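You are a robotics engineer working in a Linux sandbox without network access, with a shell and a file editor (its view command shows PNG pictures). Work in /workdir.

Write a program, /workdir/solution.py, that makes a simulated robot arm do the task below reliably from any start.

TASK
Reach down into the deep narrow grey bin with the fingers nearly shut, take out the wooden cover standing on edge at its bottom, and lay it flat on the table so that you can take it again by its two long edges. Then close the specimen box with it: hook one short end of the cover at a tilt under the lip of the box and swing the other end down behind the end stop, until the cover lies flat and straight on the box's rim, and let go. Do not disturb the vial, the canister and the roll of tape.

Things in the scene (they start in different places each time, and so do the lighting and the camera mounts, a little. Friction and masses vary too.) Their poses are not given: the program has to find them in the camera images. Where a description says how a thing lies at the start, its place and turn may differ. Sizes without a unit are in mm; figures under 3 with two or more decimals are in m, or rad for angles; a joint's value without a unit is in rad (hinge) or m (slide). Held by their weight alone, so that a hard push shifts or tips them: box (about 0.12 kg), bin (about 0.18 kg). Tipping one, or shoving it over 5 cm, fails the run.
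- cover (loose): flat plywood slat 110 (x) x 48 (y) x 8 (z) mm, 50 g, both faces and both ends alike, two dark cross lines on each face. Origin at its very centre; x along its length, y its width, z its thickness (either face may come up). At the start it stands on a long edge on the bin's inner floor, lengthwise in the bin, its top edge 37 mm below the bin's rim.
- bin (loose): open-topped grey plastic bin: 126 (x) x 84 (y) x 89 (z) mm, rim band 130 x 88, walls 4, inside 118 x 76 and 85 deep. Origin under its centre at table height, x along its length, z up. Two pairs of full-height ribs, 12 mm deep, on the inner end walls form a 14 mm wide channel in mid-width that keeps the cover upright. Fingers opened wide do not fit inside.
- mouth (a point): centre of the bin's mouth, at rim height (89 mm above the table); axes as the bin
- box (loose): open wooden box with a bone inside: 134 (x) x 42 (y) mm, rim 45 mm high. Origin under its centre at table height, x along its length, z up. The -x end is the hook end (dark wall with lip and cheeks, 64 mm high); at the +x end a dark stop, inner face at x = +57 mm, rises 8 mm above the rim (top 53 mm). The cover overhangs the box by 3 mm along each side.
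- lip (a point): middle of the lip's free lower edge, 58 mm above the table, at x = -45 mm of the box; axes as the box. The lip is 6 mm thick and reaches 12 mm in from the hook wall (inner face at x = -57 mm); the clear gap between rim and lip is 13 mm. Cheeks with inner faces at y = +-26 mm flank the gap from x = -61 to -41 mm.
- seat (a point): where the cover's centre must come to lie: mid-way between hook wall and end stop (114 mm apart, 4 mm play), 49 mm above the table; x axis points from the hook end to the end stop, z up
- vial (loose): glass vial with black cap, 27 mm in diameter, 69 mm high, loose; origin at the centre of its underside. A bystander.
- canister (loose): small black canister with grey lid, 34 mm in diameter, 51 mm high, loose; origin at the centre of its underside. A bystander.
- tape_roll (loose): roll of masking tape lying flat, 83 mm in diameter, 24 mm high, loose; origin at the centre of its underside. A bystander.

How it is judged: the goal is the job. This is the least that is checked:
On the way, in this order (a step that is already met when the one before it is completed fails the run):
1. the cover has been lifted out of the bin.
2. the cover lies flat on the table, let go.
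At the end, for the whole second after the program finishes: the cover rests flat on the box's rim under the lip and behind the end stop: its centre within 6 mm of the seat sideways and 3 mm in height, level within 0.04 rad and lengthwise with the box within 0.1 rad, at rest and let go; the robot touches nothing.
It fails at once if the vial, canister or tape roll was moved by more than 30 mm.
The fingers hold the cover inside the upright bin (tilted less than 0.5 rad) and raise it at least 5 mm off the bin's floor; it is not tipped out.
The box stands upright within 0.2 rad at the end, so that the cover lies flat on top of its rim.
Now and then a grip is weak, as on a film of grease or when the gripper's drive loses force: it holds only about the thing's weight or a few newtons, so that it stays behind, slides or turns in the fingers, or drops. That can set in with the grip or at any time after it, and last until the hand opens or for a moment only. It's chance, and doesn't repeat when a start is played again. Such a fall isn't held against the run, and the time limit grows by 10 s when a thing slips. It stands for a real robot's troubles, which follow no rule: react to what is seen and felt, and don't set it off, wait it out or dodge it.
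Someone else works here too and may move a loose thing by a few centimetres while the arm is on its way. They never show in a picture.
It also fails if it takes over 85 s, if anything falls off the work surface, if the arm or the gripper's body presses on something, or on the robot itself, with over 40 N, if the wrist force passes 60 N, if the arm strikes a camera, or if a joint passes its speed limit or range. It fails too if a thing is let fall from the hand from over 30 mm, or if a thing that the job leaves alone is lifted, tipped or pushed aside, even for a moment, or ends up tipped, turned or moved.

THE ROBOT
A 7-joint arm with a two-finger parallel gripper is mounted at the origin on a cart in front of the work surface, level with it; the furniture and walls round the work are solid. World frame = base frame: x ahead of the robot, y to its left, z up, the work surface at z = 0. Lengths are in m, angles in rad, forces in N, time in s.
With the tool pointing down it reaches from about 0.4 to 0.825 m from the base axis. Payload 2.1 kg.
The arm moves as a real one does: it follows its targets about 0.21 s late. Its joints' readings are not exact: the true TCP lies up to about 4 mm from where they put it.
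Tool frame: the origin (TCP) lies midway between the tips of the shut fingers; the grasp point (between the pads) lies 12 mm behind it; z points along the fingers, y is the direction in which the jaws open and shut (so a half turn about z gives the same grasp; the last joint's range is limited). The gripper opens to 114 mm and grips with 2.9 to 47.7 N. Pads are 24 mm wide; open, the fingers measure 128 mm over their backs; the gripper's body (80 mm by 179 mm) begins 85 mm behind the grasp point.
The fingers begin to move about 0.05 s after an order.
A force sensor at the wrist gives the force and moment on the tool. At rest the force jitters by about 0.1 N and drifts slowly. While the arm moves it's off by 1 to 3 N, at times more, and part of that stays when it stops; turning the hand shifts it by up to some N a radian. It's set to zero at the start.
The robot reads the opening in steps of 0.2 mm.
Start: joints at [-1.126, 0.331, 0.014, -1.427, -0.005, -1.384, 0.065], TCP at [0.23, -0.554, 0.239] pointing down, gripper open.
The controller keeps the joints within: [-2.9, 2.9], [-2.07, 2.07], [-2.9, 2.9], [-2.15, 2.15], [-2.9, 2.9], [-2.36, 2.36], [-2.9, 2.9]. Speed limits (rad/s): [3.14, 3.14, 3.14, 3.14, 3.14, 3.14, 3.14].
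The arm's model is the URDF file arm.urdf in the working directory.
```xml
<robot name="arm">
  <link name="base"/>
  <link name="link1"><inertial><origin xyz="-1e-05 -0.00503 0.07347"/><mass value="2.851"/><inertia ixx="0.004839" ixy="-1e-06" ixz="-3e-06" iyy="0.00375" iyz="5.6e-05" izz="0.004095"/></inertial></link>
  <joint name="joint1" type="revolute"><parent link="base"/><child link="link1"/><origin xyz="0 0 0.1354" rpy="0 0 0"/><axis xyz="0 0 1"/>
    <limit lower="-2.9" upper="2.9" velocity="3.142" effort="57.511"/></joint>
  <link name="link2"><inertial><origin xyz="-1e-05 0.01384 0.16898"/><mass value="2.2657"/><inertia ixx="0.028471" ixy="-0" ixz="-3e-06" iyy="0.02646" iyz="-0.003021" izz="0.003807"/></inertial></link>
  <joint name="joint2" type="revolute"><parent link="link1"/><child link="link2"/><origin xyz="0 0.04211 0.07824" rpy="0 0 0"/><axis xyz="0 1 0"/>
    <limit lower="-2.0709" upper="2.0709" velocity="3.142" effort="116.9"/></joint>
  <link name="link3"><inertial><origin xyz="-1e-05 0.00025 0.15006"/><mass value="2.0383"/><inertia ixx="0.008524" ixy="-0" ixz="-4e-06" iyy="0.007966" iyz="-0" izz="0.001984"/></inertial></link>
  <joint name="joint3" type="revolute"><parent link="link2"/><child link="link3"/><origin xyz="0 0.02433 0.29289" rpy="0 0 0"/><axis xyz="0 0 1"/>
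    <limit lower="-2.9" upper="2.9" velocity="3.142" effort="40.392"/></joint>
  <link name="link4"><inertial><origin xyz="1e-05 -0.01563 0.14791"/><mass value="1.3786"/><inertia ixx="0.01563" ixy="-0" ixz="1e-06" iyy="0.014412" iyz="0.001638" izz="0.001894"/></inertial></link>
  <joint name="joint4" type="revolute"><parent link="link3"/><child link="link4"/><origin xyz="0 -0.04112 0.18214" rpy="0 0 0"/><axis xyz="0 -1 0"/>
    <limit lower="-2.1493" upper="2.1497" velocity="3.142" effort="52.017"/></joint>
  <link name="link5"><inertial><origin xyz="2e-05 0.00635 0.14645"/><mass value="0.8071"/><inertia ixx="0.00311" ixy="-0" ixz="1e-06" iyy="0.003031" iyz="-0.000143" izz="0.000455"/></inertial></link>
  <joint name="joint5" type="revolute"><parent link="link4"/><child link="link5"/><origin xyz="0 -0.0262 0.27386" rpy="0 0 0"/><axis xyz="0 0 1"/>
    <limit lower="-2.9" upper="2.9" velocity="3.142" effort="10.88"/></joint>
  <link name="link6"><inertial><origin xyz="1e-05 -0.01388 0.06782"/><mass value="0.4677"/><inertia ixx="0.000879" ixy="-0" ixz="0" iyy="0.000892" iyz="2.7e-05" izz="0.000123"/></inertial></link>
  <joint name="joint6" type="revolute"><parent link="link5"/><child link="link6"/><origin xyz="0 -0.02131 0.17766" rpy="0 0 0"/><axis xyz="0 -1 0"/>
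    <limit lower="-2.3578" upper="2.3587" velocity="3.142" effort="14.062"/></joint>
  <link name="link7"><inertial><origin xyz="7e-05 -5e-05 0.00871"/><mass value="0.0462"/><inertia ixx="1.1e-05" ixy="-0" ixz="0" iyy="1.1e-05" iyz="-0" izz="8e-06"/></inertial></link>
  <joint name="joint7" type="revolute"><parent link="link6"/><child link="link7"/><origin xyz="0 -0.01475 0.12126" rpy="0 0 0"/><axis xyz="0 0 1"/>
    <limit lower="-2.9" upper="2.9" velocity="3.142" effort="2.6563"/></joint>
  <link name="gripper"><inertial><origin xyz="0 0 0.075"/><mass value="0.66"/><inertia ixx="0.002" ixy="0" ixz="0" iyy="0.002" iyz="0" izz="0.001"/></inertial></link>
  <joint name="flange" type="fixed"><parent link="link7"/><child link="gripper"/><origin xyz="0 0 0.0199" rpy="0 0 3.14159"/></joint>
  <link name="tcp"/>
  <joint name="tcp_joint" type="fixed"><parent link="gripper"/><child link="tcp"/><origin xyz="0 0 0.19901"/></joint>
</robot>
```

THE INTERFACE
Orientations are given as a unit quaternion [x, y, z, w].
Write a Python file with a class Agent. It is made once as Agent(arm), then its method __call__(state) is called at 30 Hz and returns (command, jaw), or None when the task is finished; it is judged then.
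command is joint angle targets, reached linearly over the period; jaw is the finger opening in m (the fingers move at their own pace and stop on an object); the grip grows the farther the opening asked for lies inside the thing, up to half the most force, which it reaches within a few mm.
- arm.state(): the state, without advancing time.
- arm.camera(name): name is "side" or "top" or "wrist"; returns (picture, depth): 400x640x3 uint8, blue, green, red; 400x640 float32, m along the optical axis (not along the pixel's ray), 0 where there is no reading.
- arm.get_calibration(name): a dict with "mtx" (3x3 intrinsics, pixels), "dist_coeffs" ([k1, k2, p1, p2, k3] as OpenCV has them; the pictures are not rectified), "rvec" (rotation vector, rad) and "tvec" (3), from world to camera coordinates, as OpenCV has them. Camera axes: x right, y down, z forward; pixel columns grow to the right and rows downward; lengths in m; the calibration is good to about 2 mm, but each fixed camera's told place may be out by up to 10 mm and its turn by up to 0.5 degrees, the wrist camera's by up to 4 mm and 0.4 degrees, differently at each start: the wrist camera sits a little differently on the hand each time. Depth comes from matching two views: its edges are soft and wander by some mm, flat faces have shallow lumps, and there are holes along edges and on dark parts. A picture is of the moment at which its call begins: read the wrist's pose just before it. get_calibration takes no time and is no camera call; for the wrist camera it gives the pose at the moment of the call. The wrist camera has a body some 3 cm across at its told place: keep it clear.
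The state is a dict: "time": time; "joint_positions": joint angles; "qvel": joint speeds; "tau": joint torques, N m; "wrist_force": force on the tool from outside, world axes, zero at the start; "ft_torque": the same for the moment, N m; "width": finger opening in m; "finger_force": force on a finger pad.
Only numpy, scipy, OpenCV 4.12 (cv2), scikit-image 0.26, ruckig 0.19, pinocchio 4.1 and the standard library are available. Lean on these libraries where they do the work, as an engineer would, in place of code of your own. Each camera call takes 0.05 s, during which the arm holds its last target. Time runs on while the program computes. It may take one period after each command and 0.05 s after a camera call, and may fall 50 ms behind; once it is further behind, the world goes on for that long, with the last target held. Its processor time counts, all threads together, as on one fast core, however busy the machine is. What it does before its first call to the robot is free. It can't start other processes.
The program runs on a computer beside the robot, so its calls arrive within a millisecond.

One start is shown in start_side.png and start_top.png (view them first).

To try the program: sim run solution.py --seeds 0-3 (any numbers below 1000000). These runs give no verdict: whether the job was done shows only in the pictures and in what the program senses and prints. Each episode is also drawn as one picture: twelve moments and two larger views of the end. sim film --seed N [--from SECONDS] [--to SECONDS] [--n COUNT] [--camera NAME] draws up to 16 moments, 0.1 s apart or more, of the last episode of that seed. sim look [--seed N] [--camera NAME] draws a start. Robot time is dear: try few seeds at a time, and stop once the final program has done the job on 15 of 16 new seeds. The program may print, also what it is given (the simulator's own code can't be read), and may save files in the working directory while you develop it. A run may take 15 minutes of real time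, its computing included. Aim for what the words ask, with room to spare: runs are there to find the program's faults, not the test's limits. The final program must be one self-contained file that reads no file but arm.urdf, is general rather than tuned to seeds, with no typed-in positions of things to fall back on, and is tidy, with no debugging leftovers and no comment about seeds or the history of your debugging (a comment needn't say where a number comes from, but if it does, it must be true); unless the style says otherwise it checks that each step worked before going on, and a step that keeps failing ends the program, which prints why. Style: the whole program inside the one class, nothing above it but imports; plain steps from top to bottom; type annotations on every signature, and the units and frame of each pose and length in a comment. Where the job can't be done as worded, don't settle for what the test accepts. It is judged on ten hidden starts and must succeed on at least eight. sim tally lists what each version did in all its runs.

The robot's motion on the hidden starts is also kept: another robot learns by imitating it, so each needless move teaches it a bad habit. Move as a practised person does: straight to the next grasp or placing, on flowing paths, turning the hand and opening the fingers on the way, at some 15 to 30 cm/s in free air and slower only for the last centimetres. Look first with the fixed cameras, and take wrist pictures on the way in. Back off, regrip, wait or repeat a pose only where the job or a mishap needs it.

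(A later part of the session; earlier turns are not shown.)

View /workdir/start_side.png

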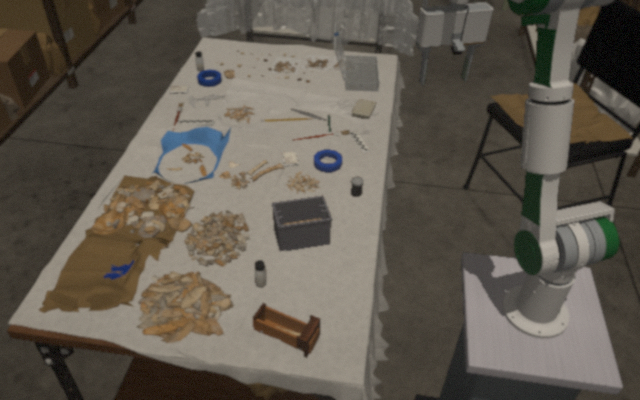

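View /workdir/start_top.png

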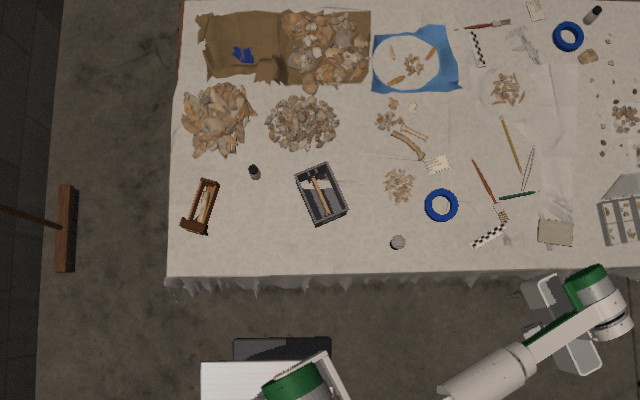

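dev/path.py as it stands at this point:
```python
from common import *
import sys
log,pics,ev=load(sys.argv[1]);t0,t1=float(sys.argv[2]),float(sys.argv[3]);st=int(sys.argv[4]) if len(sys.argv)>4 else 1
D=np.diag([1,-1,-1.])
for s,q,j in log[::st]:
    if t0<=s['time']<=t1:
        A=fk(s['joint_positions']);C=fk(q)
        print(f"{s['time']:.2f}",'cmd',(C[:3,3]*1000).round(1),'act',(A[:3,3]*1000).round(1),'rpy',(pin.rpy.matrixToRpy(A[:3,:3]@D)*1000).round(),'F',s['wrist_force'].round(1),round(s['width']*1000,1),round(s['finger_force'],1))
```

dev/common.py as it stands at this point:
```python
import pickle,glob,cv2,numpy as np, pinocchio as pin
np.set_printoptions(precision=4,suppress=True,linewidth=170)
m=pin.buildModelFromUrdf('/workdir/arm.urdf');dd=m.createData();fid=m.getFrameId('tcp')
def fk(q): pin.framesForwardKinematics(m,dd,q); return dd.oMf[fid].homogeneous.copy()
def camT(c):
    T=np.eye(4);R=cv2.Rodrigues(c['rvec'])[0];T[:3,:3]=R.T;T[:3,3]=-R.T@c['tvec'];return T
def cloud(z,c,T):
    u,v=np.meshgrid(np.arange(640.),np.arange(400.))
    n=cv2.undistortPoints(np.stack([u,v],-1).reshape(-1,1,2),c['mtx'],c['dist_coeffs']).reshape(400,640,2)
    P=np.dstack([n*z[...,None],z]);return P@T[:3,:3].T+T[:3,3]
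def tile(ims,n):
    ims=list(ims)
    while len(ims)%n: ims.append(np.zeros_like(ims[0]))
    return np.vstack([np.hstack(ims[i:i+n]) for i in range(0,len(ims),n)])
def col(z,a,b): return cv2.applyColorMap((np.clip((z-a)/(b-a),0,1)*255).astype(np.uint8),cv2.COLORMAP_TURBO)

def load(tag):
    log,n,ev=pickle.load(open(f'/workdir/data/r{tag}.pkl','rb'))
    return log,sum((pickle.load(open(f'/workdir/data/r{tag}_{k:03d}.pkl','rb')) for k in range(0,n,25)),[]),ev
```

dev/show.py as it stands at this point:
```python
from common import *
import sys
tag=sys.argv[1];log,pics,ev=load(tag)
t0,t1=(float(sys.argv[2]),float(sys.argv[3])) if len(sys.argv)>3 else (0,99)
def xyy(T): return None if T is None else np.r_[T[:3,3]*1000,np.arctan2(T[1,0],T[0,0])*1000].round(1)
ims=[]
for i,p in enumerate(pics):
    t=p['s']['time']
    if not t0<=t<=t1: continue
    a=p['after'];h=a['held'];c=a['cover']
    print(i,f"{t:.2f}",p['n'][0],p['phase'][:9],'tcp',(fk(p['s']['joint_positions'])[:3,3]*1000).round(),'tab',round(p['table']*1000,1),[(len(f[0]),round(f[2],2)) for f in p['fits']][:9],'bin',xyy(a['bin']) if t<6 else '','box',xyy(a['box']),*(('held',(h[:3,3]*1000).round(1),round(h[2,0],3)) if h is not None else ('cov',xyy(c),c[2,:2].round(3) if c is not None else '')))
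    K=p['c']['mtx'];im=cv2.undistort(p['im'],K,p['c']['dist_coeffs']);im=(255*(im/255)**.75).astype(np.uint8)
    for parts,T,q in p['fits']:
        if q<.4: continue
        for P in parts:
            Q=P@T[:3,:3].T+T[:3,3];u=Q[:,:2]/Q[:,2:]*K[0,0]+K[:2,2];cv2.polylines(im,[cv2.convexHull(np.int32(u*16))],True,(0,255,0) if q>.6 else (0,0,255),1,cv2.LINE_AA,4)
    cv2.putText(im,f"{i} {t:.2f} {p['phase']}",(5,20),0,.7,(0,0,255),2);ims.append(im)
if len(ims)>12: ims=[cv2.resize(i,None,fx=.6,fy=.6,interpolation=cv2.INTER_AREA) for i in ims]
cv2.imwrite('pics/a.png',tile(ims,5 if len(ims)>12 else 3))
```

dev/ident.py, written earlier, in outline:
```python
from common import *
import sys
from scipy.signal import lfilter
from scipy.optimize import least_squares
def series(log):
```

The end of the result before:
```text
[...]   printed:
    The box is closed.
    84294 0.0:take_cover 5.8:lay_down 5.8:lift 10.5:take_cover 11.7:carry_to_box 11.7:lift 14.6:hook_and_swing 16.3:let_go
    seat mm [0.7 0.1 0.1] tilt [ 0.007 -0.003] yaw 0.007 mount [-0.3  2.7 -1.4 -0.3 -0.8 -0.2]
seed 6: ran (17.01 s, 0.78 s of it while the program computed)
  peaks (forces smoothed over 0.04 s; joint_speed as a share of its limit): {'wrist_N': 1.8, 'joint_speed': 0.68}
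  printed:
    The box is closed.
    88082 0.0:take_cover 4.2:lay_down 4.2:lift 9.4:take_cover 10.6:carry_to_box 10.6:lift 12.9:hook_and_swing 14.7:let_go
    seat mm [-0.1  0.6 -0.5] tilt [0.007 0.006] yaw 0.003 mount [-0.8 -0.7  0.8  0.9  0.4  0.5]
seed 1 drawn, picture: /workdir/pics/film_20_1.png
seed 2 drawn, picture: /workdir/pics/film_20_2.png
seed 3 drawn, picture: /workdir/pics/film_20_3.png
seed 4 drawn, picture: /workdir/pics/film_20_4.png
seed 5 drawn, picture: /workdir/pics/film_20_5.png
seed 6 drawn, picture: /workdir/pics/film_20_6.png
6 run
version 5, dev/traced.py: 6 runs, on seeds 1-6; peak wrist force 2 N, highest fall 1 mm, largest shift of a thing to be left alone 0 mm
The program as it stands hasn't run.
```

```bash
cd /workdir; python3 dev/path.py 12377 5.4 6.6; python3 dev/path.py 12377 15.6 16.6; cat > dev/margins.py <<'E'
from common import *
import sys
# path of the cover's hook end in the box frame, by the final estimates
for tag in sys.argv[1:]:
    log,pics,ev=load(tag);t0=[t for t,n in ev if n=='hook_and_swing'][-1];t1=[t for t,n in ev if n=='let_go'][-1]
    before=[p['after'] for p in pics if p['s']['time']<t0+.05][-1];held=before['held'];box=before['box'];after=pics[-1]['after']['box']
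    side=[];low=[];top=[];back=[];stop=[]
    for s,q,j in log:
        if t0<=s['time']<=t1:
            C=np.linalg.inv(box)@fk(s['joint_positions'])@held;R=C[:3,:3]*1;R[:,0]*=np.sign(R[0,0]);R[:,2]*=np.sign(R[2,2]);c=C[:3,3]*1000
            e=c-55*R[:,0]-4*R[:,2];f=c+55*R[:,0]-4*R[:,2];tl=R[2,0]
            if e[0]<-40: side.append(abs(e[1]))
            if tl>.06: low.append(e[2]-45)
            if e[0]<-44: top.append(58-(e[2]+8/R[2,2]+(-45-e[0])*tl))
            back.append(e[0]-8*tl+57)
            if f[2]<53: stop.append(57-f[0])
    d=np.linalg.inv(box)@after
    print(tag,'gaps mm: cheek %.1f rim %.1f lip %.1f wall %.1f stop %.1f'%(2-max(side),min(low),min(top),min(back),min(stop)),'box after-before',(d[:3,3]*1000).round(1),round(d[1,0],3))
E
python3 dev/margins.py 12377 85368 55919 93463 84294 88082;  python3 dev/path.py 85368 12.4 14.6 2; python3 dev/show.py 12377 5 21
```

View /workdir/pics/a.png

```text
5.42 cmd [517.  194.3  27.5] act [517.6 194.5  28.6] rpy [ -3.  -1. -72.] F [1.  2.4 0. ] 23.1 0.0
5.45 cmd [517.  194.3  27.5] act [517.7 194.5  28.5] rpy [ -3.  -1. -72.] F [0.9 2.3 0.1] 19.6 0.0
5.48 cmd [517.  194.3  27.5] act [517.7 194.5  28.4] rpy [ -3.  -1. -72.] F [0.8 2.5 0.1] 15.6 0.0
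5.52 cmd [517.  194.3  27.5] act [517.8 194.5  28.3] rpy [ -3.  -1. -72.] F [0.9 2.3 0.4] 11.4 0.0
5.55 cmd [517.  194.3  27.5] act [517.8 194.4  28.3] rpy [ -3.  -1. -72.] F [1.  2.1 0.9] 7.9 23.8
5.58 cmd [517.  194.3  27.5] act [517.8 194.4  28.3] rpy [ -3.  -1. -72.] F [0.7 2.6 1. ] 7.9 23.8
5.67 cmd [517.3 194.2  27.8] act [517.8 194.4  28.3] rpy [ -3.  -2. -72.] F [0.7 2.3 1.5] 7.9 23.8
5.70 cmd [517.8 194.1  28.5] act [517.8 194.4  28.3] rpy [ -3.  -2. -72.] F [0.8 2.4 1.6] 7.9 23.8
5.73 cmd [518.4 193.9  29.9] act [517.8 194.4  28.2] rpy [ -3.  -2. -72.] F [0.8 2.5 1.9] 7.9 23.9
5.77 cmd [518.9 193.7  32.1] act [517.8 194.4  28.2] rpy [ -3.  -1. -72.] F [0.7 2.5 0.9] 7.9 7.5
5.80 cmd [519.1 193.7  35.4] act [517.8 194.4  28.1] rpy [ -3.  -1. -72.] F [0.9 2.4 0.4] 7.9 3.5
5.83 cmd [519.1 193.7  39.6] act [517.8 194.4  28.1] rpy [ -3.  -1. -72.] F [0.8 2.3 0. ] 7.9 2.9
5.87 cmd [519.1 193.7  44.8] act [517.7 194.4  28.2] rpy [ -3.  -1. -72.] F [ 1.1  2.5 -0.3] 7.9 2.8
5.90 cmd [519.1 193.7  50.7] act [517.6 194.3  28.8] rpy [ -3.   0. -72.] F [ 0.5  2.9 -0.8] 7.9 2.7
5.93 cmd [519.1 193.7  57. ] act [517.5 194.2  30.2] rpy [ -4.   1. -72.] F [ 0.7  2.7 -1. ] 7.9 2.7
5.97 cmd [519.1 193.7  63.6] act [517.7 194.1  32.4] rpy [ -4.   1. -72.] F [-0.1  2.3 -1.2] 7.9 2.7
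6.00 cmd [519.1 193.7  70.3] act [518.  194.   35.5] rpy [ -4.   1. -72.] F [ 0.   1.5 -0.4] 7.9 2.7
6.03 cmd [519.1 193.7  77. ] act [518.4 194.   39.4] rpy [ -4.   1. -72.] F [1.  1.6 0.2] 7.9 2.7
6.07 cmd [519.1 193.7  83.6] act [518.7 194.   43.9] rpy [ -4.   0. -72.] F [1.6 1.7 0.4] 7.9 2.7
6.10 cmd [519.1 193.7  90.3] act [519.  194.1  48.9] rpy [ -3.  -0. -72.] F [ 0.6  2.9 -0.6] 7.5 2.0
6.13 cmd [519.4 194.1  54.3] act [519.4 194.1  54.3] rpy [ -3.  -1. -72.] F [ 1.6  3.  -0.6] 3.7 0.0
6.17 cmd [519.4 194.1  54.3] act [519.6 194.1  60. ] rpy [ -3.  -1. -72.] F [ 1.4  2.1 -0.2] 1.9 0.0
6.20 cmd [519.4 194.1  54.3] act [519.8 194.   65.4] rpy [ -3.  -1. -72.] F [0.2 3.4 2.1] 0.9 0.0
6.23 cmd [519.4 194.1  54.3] act [520.1 194.1  67.7] rpy [ -3.  -2. -72.] F [0.8 3.  2.7] 0.5 0.0
6.27 cmd [519.4 194.1  54.3] act [520.4 194.4  66.5] rpy [ -2.  -3. -72.] F [ 0.7  2.6 -0.1] 0.5 0.0
6.30 cmd [519.4 194.1  54.3] act [520.6 194.3  65.1] rpy [ -2.  -4. -72.] F [ 1.1  2.4 -0.1] 0.5 0.0
6.33 cmd [519.4 194.1  54.3] act [520.6 194.4  63.3] rpy [ -2.  -3. -72.] F [ 0.9  2.7 -0.4] 0.5 0.0
6.37 cmd [519.4 194.1  54.3] act [520.  194.2  61.2] rpy [ -2.  -2. -72.] F [ 0.6  2.6 -0.8] 0.5 0.0
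6.40 cmd [519.4 194.1  54.3] act [519.4 193.8  59.3] rpy [ -3.  -1. -72.] F [0.8 3.1 0.3] 0.9 0.0
6.43 cmd [519.4 194.1  54.3] act [518.9 193.6  57.8] rpy [ -4.   1. -72.] F [ 1.3  3.  -0. ] 3.5 0.0
6.47 cmd [519.4 194.1  54.3] act [518.6 193.5  56.6] rpy [ -4.   1. -72.] F [ 1.1  2.4 -0.5] 6.8 0.0
6.50 cmd [519.4 194.1  54.3] act [518.5 193.4  55.8] rpy [ -5.   2. -72.] F [ 1.4  2.  -0.4] 11.0 0.0
6.53 cmd [519.4 194.1  54.3] act [518.5 193.5  55.2] rpy [ -4.   2. -72.] F [ 1.3  2.5 -0.2] 15.1 0.0
6.57 cmd [519.4 194.1  54.3] act [518.6 193.5  54.8] rpy [ -4.   2. -72.] F [ 1.2  2.8 -0.1] 19.6 0.0
6.60 cmd [519.4 194.1  54.3] act [518.6 193.5  54.5] rpy [ -4.   1. -72.] F [ 1.3  2.6 -0.2] 22.8 0.0
15.62 cmd [512.8   8.9  -1.1] act [512.7   9.6   0. ] rpy [  0.   0. 656.] F [-0.1  3.6 -0.2] 65.5 0.0
15.65 cmd [512.8   8.9  -1.1] act [512.8   9.5  -0.2] rpy [  0.   0. 656.] F [-0.1  3.6 -0.3] 63.1 0.0
15.68 cmd [512.8   8.9  -1.1] act [512.8   9.5  -0.3] rpy [  0.  -0. 656.] F [-0.1  3.8 -0.3] 59.6 0.0
15.72 cmd [512.8   8.9  -1.1] act [512.9   9.4  -0.4] rpy [ -0.  -0. 656.] F [ 0.1  3.8 -0.3] 55.7 0.0
15.75 cmd [512.8   8.9  -1.1] act [512.9   9.3  -0.5] rpy [ -0.  -0. 656.] F [-0.2  3.9 -0.3] 51.3 0.0
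15.78 cmd [512.8   8.9  -1.1] act [513.1   9.2  -0.5] rpy [ -0.  -1. 655.] F [-0.3  3.9 -0.1] 47.8 24.0
15.82 cmd [512.8   8.9  -1. ] act [513.1   9.2  -0.5] rpy [ -0.  -1. 656.] F [-0.1  3.9  0.2] 47.8 23.8
15.85 cmd [512.8   8.9  -0.8] act [513.1   9.2  -0.5] rpy [ -0.  -1. 656.] F [-0.1  3.9  0.6] 47.8 23.9
15.88 cmd [512.8   8.9  -0.1] act [513.1   9.2  -0.5] rpy [ -0.  -1. 656.] F [-0.3  3.8  0.6] 47.8 23.8
15.92 cmd [512.8   8.9   1.3] act [513.1   9.2  -0.5] rpy [ -0.  -1. 656.] F [-0.2  4.1  0.8] 47.8 23.8
15.95 cmd [512.8   8.9   3.6] act [513.    9.2  -0.5] rpy [ -0.  -1. 656.] F [-0.3  4.   0.9] 47.8 23.9
15.98 cmd [512.8   8.9   6.8] act [513.    9.2  -0.5] rpy [ -0.  -1. 655.] F [-0.2  4.   0.8] 47.8 23.8
16.02 cmd [512.8   8.9  11. ] act [513.    9.2  -0.5] rpy [ -0.  -1. 655.] F [-0.1  4.   0.5] 48.0 8.2
16.05 cmd [512.8   8.9  16.2] act [513.    9.1  -0.4] rpy [ -0.  -1. 655.] F [-0.2  3.7 -1.2] 48.0 5.7
16.08 cmd [512.8   8.9  22.1] act [512.8   9.    0.3] rpy [ -0.  -0. 655.] F [ 0.1  3.  -1.4] 48.0 5.2
16.12 cmd [512.8   8.9  28.4] act [512.3   8.9   1.8] rpy [  1.   1. 655.] F [-0.3  3.2 -1.6] 48.0 5.1
16.15 cmd [512.8   8.9  35. ] act [512.    8.7   4.1] rpy [  1.   2. 655.] F [-0.2  3.8 -1.2] 47.8 5.1
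16.18 cmd [512.    8.5   7.2] act [512.    8.5   7.2] rpy [  2.   2. 654.] F [-1.   4.5 -0.5] 43.6 0.0
16.22 cmd [512.    8.5   7.2] act [512.2   8.3  11.1] rpy [  1.   2. 654.] F [-0.8  3.6 -0.9] 40.8 0.0
16.25 cmd [512.    8.5   7.2] act [512.6   8.   15.2] rpy [  1.   2. 654.] F [-0.2  4.2  0.6] 39.4 0.0
16.28 cmd [512.    8.5   7.2] act [513.1   8.   17. ] rpy [ -0.   1. 654.] F [0.3 3.9 1.7] 38.7 0.0
16.32 cmd [512.    8.5   7.2] act [513.8   8.5  16.2] rpy [ -1.  -1. 654.] F [ 0.6  4.4 -0.8] 38.4 0.0
16.35 cmd [512.    8.5   7.2] act [514.2   8.6  15.6] rpy [ -1.  -2. 655.] F [-0.1  3.3  0.4] 38.2 0.0
16.38 cmd [512.    8.5   7.2] act [514.6   8.8  14.4] rpy [ -2.  -3. 655.] F [0.3 3.7 0.3] 38.0 0.0
16.42 cmd [512.    8.5   7.2] act [514.5   9.   12.9] rpy [ -2.  -3. 655.] F [0.3 3.8 0. ] 38.0 0.0
16.45 cmd [512.    8.5   7.2] act [513.6   9.   11.6] rpy [ -1.  -1. 655.] F [ 0.3  4.1 -0.3] 38.4 0.0
16.48 cmd [512.    8.5   7.2] act [512.8   8.8  10.4] rpy [  0.   1. 655.] F [-0.3  3.5 -0.5] 41.0 0.0
16.52 cmd [512.    8.5   7.2] act [512.1   8.7   9.5] rpy [  1.   2. 655.] F [-0.4  3.7 -0.2] 44.5 0.0
16.55 cmd [512.    8.5   7.2] act [511.7   8.6   8.8] rpy [  2.   3. 655.] F [-0.1  3.9 -0.2] 47.3 0.0
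16.58 cmd [512.    8.5   7.2] act [511.4   8.6   8.3] rpy [  2.   3. 655.] F [-0.   3.8 -0.2] 48.7 0.0
12377 gaps mm: cheek 0.6 rim 0.1 lip 1.8 wall 1.6 stop 0.2 box after-before [0.1 0.1 0.1] 0.003
85368 gaps mm: cheek 0.5 rim 0.6 lip 1.8 wall 1.3 stop 0.7 box after-before [-0.   0.2  0.1] 0.004
55919 gaps mm: cheek 1.4 rim 0.2 lip 1.8 wall 1.8 stop 1.2 box after-before [ 0.2  0.1 -0. ] 0.001
93463 gaps mm: cheek 0.2 rim 0.5 lip 1.8 wall 1.6 stop -0.1 box after-before [0.1 0.3 0.4] 0.005
84294 gaps mm: cheek 1.7 rim 0.8 lip 1.9 wall 1.9 stop 1.4 box after-before [-1.  -0.5 -0.2] -0.001
88082 gaps mm: cheek 0.3 rim 0.4 lip 1.8 wall 1.9 stop 0.1 box after-before [ 0.2  0.2 -0. ] 0.003
12.46 cmd [526.1 126.6  69.9] act [526.8 125.6  84.2] rpy [  -1. -147. -329.] F [ 0.2  0.1 -0.4] 47.5 23.8
12.53 cmd [525.7 126.9  64.7] act [526.7 125.8  80.3] rpy [  -0. -148. -329.] F [ 0.4 -0.2 -0.8] 47.5 23.8
12.59 cmd [525.2 127.   59.7] act [526.5 126.   76.1] rpy [  -0. -149. -330.] F [-0.2 -0.2 -1.1] 47.5 23.8
12.66 cmd [524.9 127.1  56.3] act [526.2 126.3  71.6] rpy [   0. -150. -330.] F [0.5 0.1 0. ] 47.5 23.8
12.78 cmd [524.5 127.3  55.4] act [525.3 126.7  63.6] rpy [   0. -151. -330.] F [ 0.5  1.3 -0.7] 47.5 23.8
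12.84 cmd [522.7 127.9  55.3] act [525.  126.8  60.3] rpy [  -0. -151. -329.] F [ 0.1  1.3 -0.3] 47.5 23.8
12.91 cmd [519.7 128.9  55.3] act [524.7 127.   58.4] rpy [   0. -151. -330.] F [-0.   0.7 -1.1] 47.5 23.8
12.97 cmd [516.5 130.   55.3] act [524.3 127.1  57.6] rpy [   1. -152. -330.] F [ 0.3  0.4 -0.5] 47.5 23.8
13.04 cmd [513.4 131.1  55.3] act [522.7 127.1  56.3] rpy [   1. -151. -331.] F [ 0.2  0.8 -0.7] 47.5 23.8
13.11 cmd [510.2 132.2  55.3] act [520.5 126.9  55.7] rpy [  -0. -150. -332.] F [ 0.9 -0.1 -0.5] 47.5 23.8
13.18 cmd [507.3 133.2  55.3] act [517.8 128.3  55.6] rpy [   0. -150. -332.] F [ 0.1  0.4 -0.6] 47.5 23.8
13.24 cmd [505.7 133.8  55.3] act [515.  129.6  55.6] rpy [   0. -150. -331.] F [ 0.3  0.6 -0.8] 47.5 23.8
13.31 cmd [505.5 133.9  55.2] act [512.  131.   55.7] rpy [   1. -150. -330.] F [ 0.2  1.2 -0.7] 47.5 23.8
13.38 cmd [505.5 133.8  54.7] act [509.5 132.4  55.7] rpy [   1. -150. -329.] F [ 0.3  0.2 -1. ] 47.5 23.8
13.44 cmd [505.5 133.8  53.7] act [508.2 134.3  55.7] rpy [   1. -150. -326.] F [-0.5  0.8 -0.8] 47.5 23.8
13.51 cmd [505.6 133.8  52.6] act [507.6 134.   55.5] rpy [   1. -148. -327.] F [ 0.3  0.5 -0.1] 47.5 23.8
13.57 cmd [505.6 133.8  51.6] act [506.  133.9  54.7] rpy [   0. -138. -327.] F [-0.3  0.3 -1.2] 47.5 23.8
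13.75 cmd [506.  133.9  50.5] act [506.7 133.6  53.2] rpy [   1. -113. -329.] F [ 0.3  0.4 -1. ] 47.5 23.8
13.82 cmd [506.5 133.9  49.4] act [506.7 133.3  52.5] rpy [   1. -104. -330.] F [ 0.2  0.2 -0.7] 47.5 23.8
13.88 cmd [506.5 133.9  48.4] act [506.8 133.5  51.7] rpy [   1.  -93. -329.] F [-0.1  0.7 -0.6] 47.5 23.8
14.06 cmd [505.9 134.1  47.3] act [507.2 133.5  49.6] rpy [   0.  -65. -326.] F [ 0.1  0.5 -0.5] 47.5 23.8
14.12 cmd [505.2 134.4  46.3] act [507.1 133.3  49. ] rpy [   0.  -56. -326.] F [ 0.3  0.6 -0.7] 47.5 23.8
14.19 cmd [505.2 134.4  45.8] act [506.9 133.5  48.3] rpy [   0.  -46. -326.] F [ 0.1  0.5 -0.1] 47.5 23.8
14.26 cmd [505.2 134.4  45.7] act [506.5 133.7  47.5] rpy [   0.  -35. -326.] F [ 0.1  0.7 -0.7] 47.5 23.8
14.32 cmd [505.2 134.4  45.7] act [506.2 133.8  46.8] rpy [   0.  -25. -326.] F [ 0.4  1.1 -0.9] 47.5 23.8
14.39 cmd [505.2 134.4  45.7] act [506.  133.5  46.3] rpy [   0.  -18. -326.] F [ 0.3  0.4 -0.6] 47.5 23.8
14.46 cmd [505.2 134.4  45.7] act [505.7 134.1  46. ] rpy [   0.  -13. -325.] F [ 0.1  0.8 -0.6] 47.5 23.8
14.53 cmd [505.2 134.4  45.7] act [505.4 135.   45.9] rpy [   1.  -11. -320.] F [-0.3  0.5 -0.8] 47.5 23.8
14.59 cmd [505.2 134.4  45.7] act [505.3 135.4  45.9] rpy [   1.   -9. -319.] F [-0.   1.   0.2] 50.6 0.0
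10 5.58 t lay_down tcp [518. 194.  28.] tab -2.6 [] bin [ 519.1  193.9   -2.6 3069.1] box [ 462.9 -152.8   -1.3  361.4] held [-0.8  0.   2.8] 0.001
11 7.80 w recover tcp [520. 194. 143.] tab -3.0 [(2, 0.93), (1, 1.0), (1, 0.0), (1, 0.52)] bin  box [ 462.9 -152.8   -1.3  361.4] cov [ 517.2  193.8   25.3 3072.5] [0.005 1.   ]
12 8.42 w take_cove tcp [520. 194. 146.] tab -3.1 [(4, 0.46), (2, 0.93), (1, 0.99)] bin  box [ 462.9 -152.8   -1.3  361.4] cov [ 516.9  193.8   25.2 3071. ] [0.005 1.   ]
13 8.77 w take_cove tcp [518. 194. 108.] tab -2.9 [(4, 0.43), (2, 0.93), (1, 0.99)] bin  box [ 462.9 -152.8   -1.3  361.4] cov [ 516.8  193.9   25.5 3071.2] [0.005 1.   ]
14 9.02 w take_cove tcp [518. 194.  76.] tab -2.3 [(4, 0.4), (2, 0.9), (1, 0.99)] bin  box [ 462.9 -152.8   -1.3  361.4] cov [ 517.   194.    25.6 3071.8] [0.005 1.   ]
15 9.83 t lay_down tcp [517. 194.  28.] tab -2.3 [] bin  box [ 462.9 -152.8   -1.3  361.4] held [-0.1  0.   2.3] 0.005
16 10.95 w lift tcp [517. 185. 136.] tab -3.1 [(1, 1.0)] bin  box [ 462.9 -152.8   -1.3  361.4] held [-1.  -0.2  2.2] -0.013
17 11.40 w lift tcp [513. 109. 140.] tab -2.7 [(1, 0.97)] bin  box [ 462.9 -152.8   -1.3  361.4] held [-1.  -0.2  2.5] -0.013
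18 11.75 w lift tcp [508.  42. 137.] tab -2.9 [(1, 1.0), (6, 1.0)] bin  box [ 462.  -151.9   -2.   363. ] held [-1.  -0.2  2.4] -0.014
19 12.10 w lift tcp [505.  17. 102.] tab -2.6 [(1, 1.0), (6, 1.0)] bin  box [ 461.9 -151.6   -2.   363.4] held [-1.  -0.1  2.4] -0.013
20 14.55 w lift tcp [512.  11.  35.] tab -2.1 [(4, 0.91), (1, 1.0), (6, 1.0)] bin  box [ 461.9 -151.6   -2.   363.6] cov [512.8   8.8   1.9 655.5] [0. 0.]
21 15.00 w take_cove tcp [512.   6.  34.] tab -2.3 [(4, 0.88), (1, 1.0), (6, 1.0)] bin  box [ 462.  -151.6   -2.   363.9] cov [512.8   8.9   1.7 654.9] [0. 0.]
22 18.05 w recover tcp [512.   8. 142.] tab -3.1 [(2, 0.96), (1, 0.0), (1, 1.0), (6, 1.0)] bin  box [ 461.9 -151.9   -2.   364.1] cov [  512.3     8.7     1.1 -2486.5] [0.007 0.005]
23 18.50 w take_cove tcp [512.   9. 136.] tab -3.1 [(4, 0.72), (1, 1.0), (6, 1.0)] bin  box [ 461.9 -151.9   -2.   364.2] cov [  511.8     8.4     1.  -2487. ] [-0.  0.]
24 18.82 w take_cove tcp [513.   9.  82.] tab -2.7 [(4, 0.79), (1, 1.0), (6, 1.0)] bin  box [ 462.  -151.8   -1.9  364.3] cov [  511.8     8.7     1.3 -2485.3] [-0.  0.]
25 19.17 w take_cove tcp [512.   8.  36.] tab -2.5 [(4, 0.89), (1, 1.0), (6, 1.0)] bin  box [ 462.  -151.6   -2.   365. ] cov [  512.1     9.1     1.6 -2485.2] [-0.  0.]
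26 20.78 w lift tcp [512.   9.  76.] tab -2.8 [(1, 1.0), (6, 1.0)] bin  box [ 462.  -151.8   -2.3  363.8] held [-0.8 -0.3 -2.5] 0.003
```

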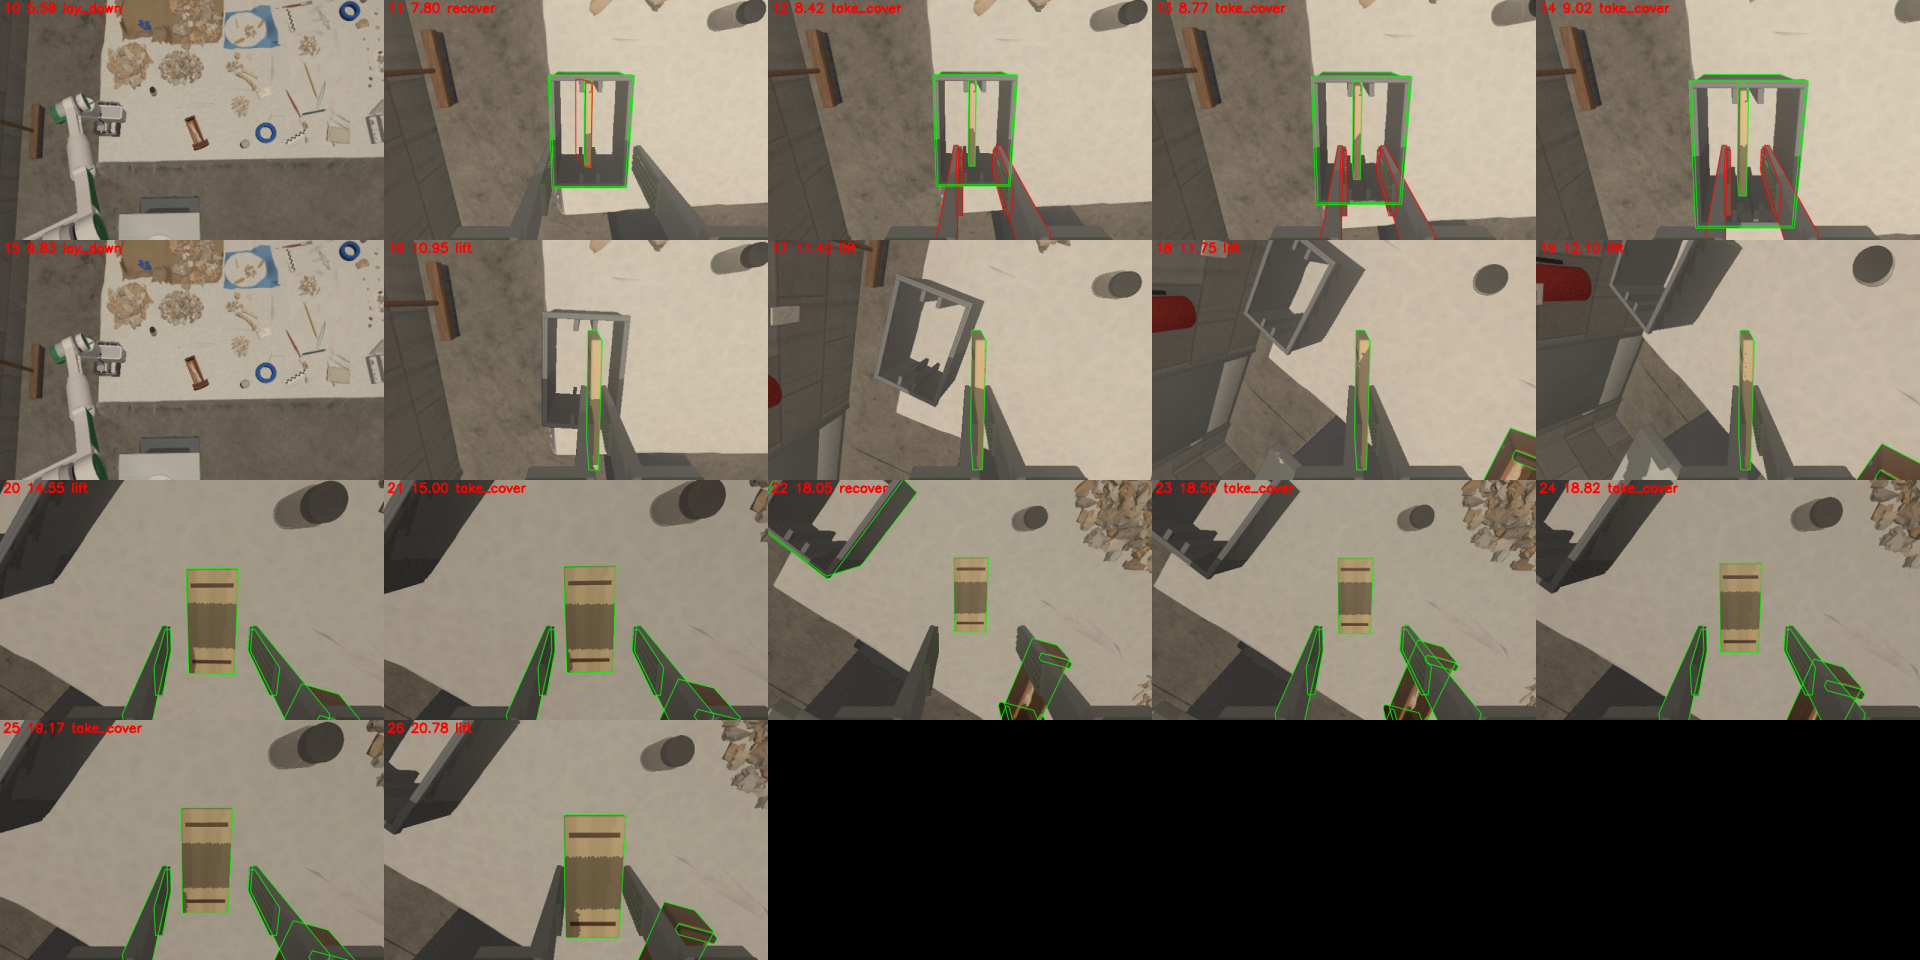

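```bash
cd /workdir; cat > dev/plot.py <<'E'
from ident import *
P=[.0355,.084,.084];W=620;cols=[]
for tag in sys.argv[1:]:
    log,pics,ev=load(tag);t,Q,T,U,tau=series(log);t0=[x for x,n in ev if n=='hook_and_swing'][-1]-1.4;t1=t0+3.6;k=(t>t0)&(t<t1)
    im=np.full((5*170,W,3),255,np.uint8)
    for row,j in enumerate((0,1,2,3,6)):
        r=ref(T,U[:,j],P);e=Q[:,j]-np.interp(t,T,r);v=np.interp(t,T,np.gradient(r,dt))
        g=np.array([pin.computeGeneralizedGravity(m,dd,q)[j] for q in Q])
        for y,c in((0*e,(200,200,200)),(e*2e4,(0,0,255)),(np.tanh(v/.05)*70,(255,0,0)),((tau[:,j]-g)*15,(0,160,0))):
            cv2.polylines(im,[np.int32(np.c_[(t[k]-t0)/3.6*W,row*170+85-y[k]])],False,c,1,cv2.LINE_AA)
    cv2.line(im,(int(1.4/3.6*W),0),(int(1.4/3.6*W),900),(0,0,0));cols.append(im)
cv2.imwrite('pics/a.png',tile(cols,3))
E
python3 dev/plot.py 12377 85368 55919 93463 84294 88082
```

View /workdir/pics/a.png

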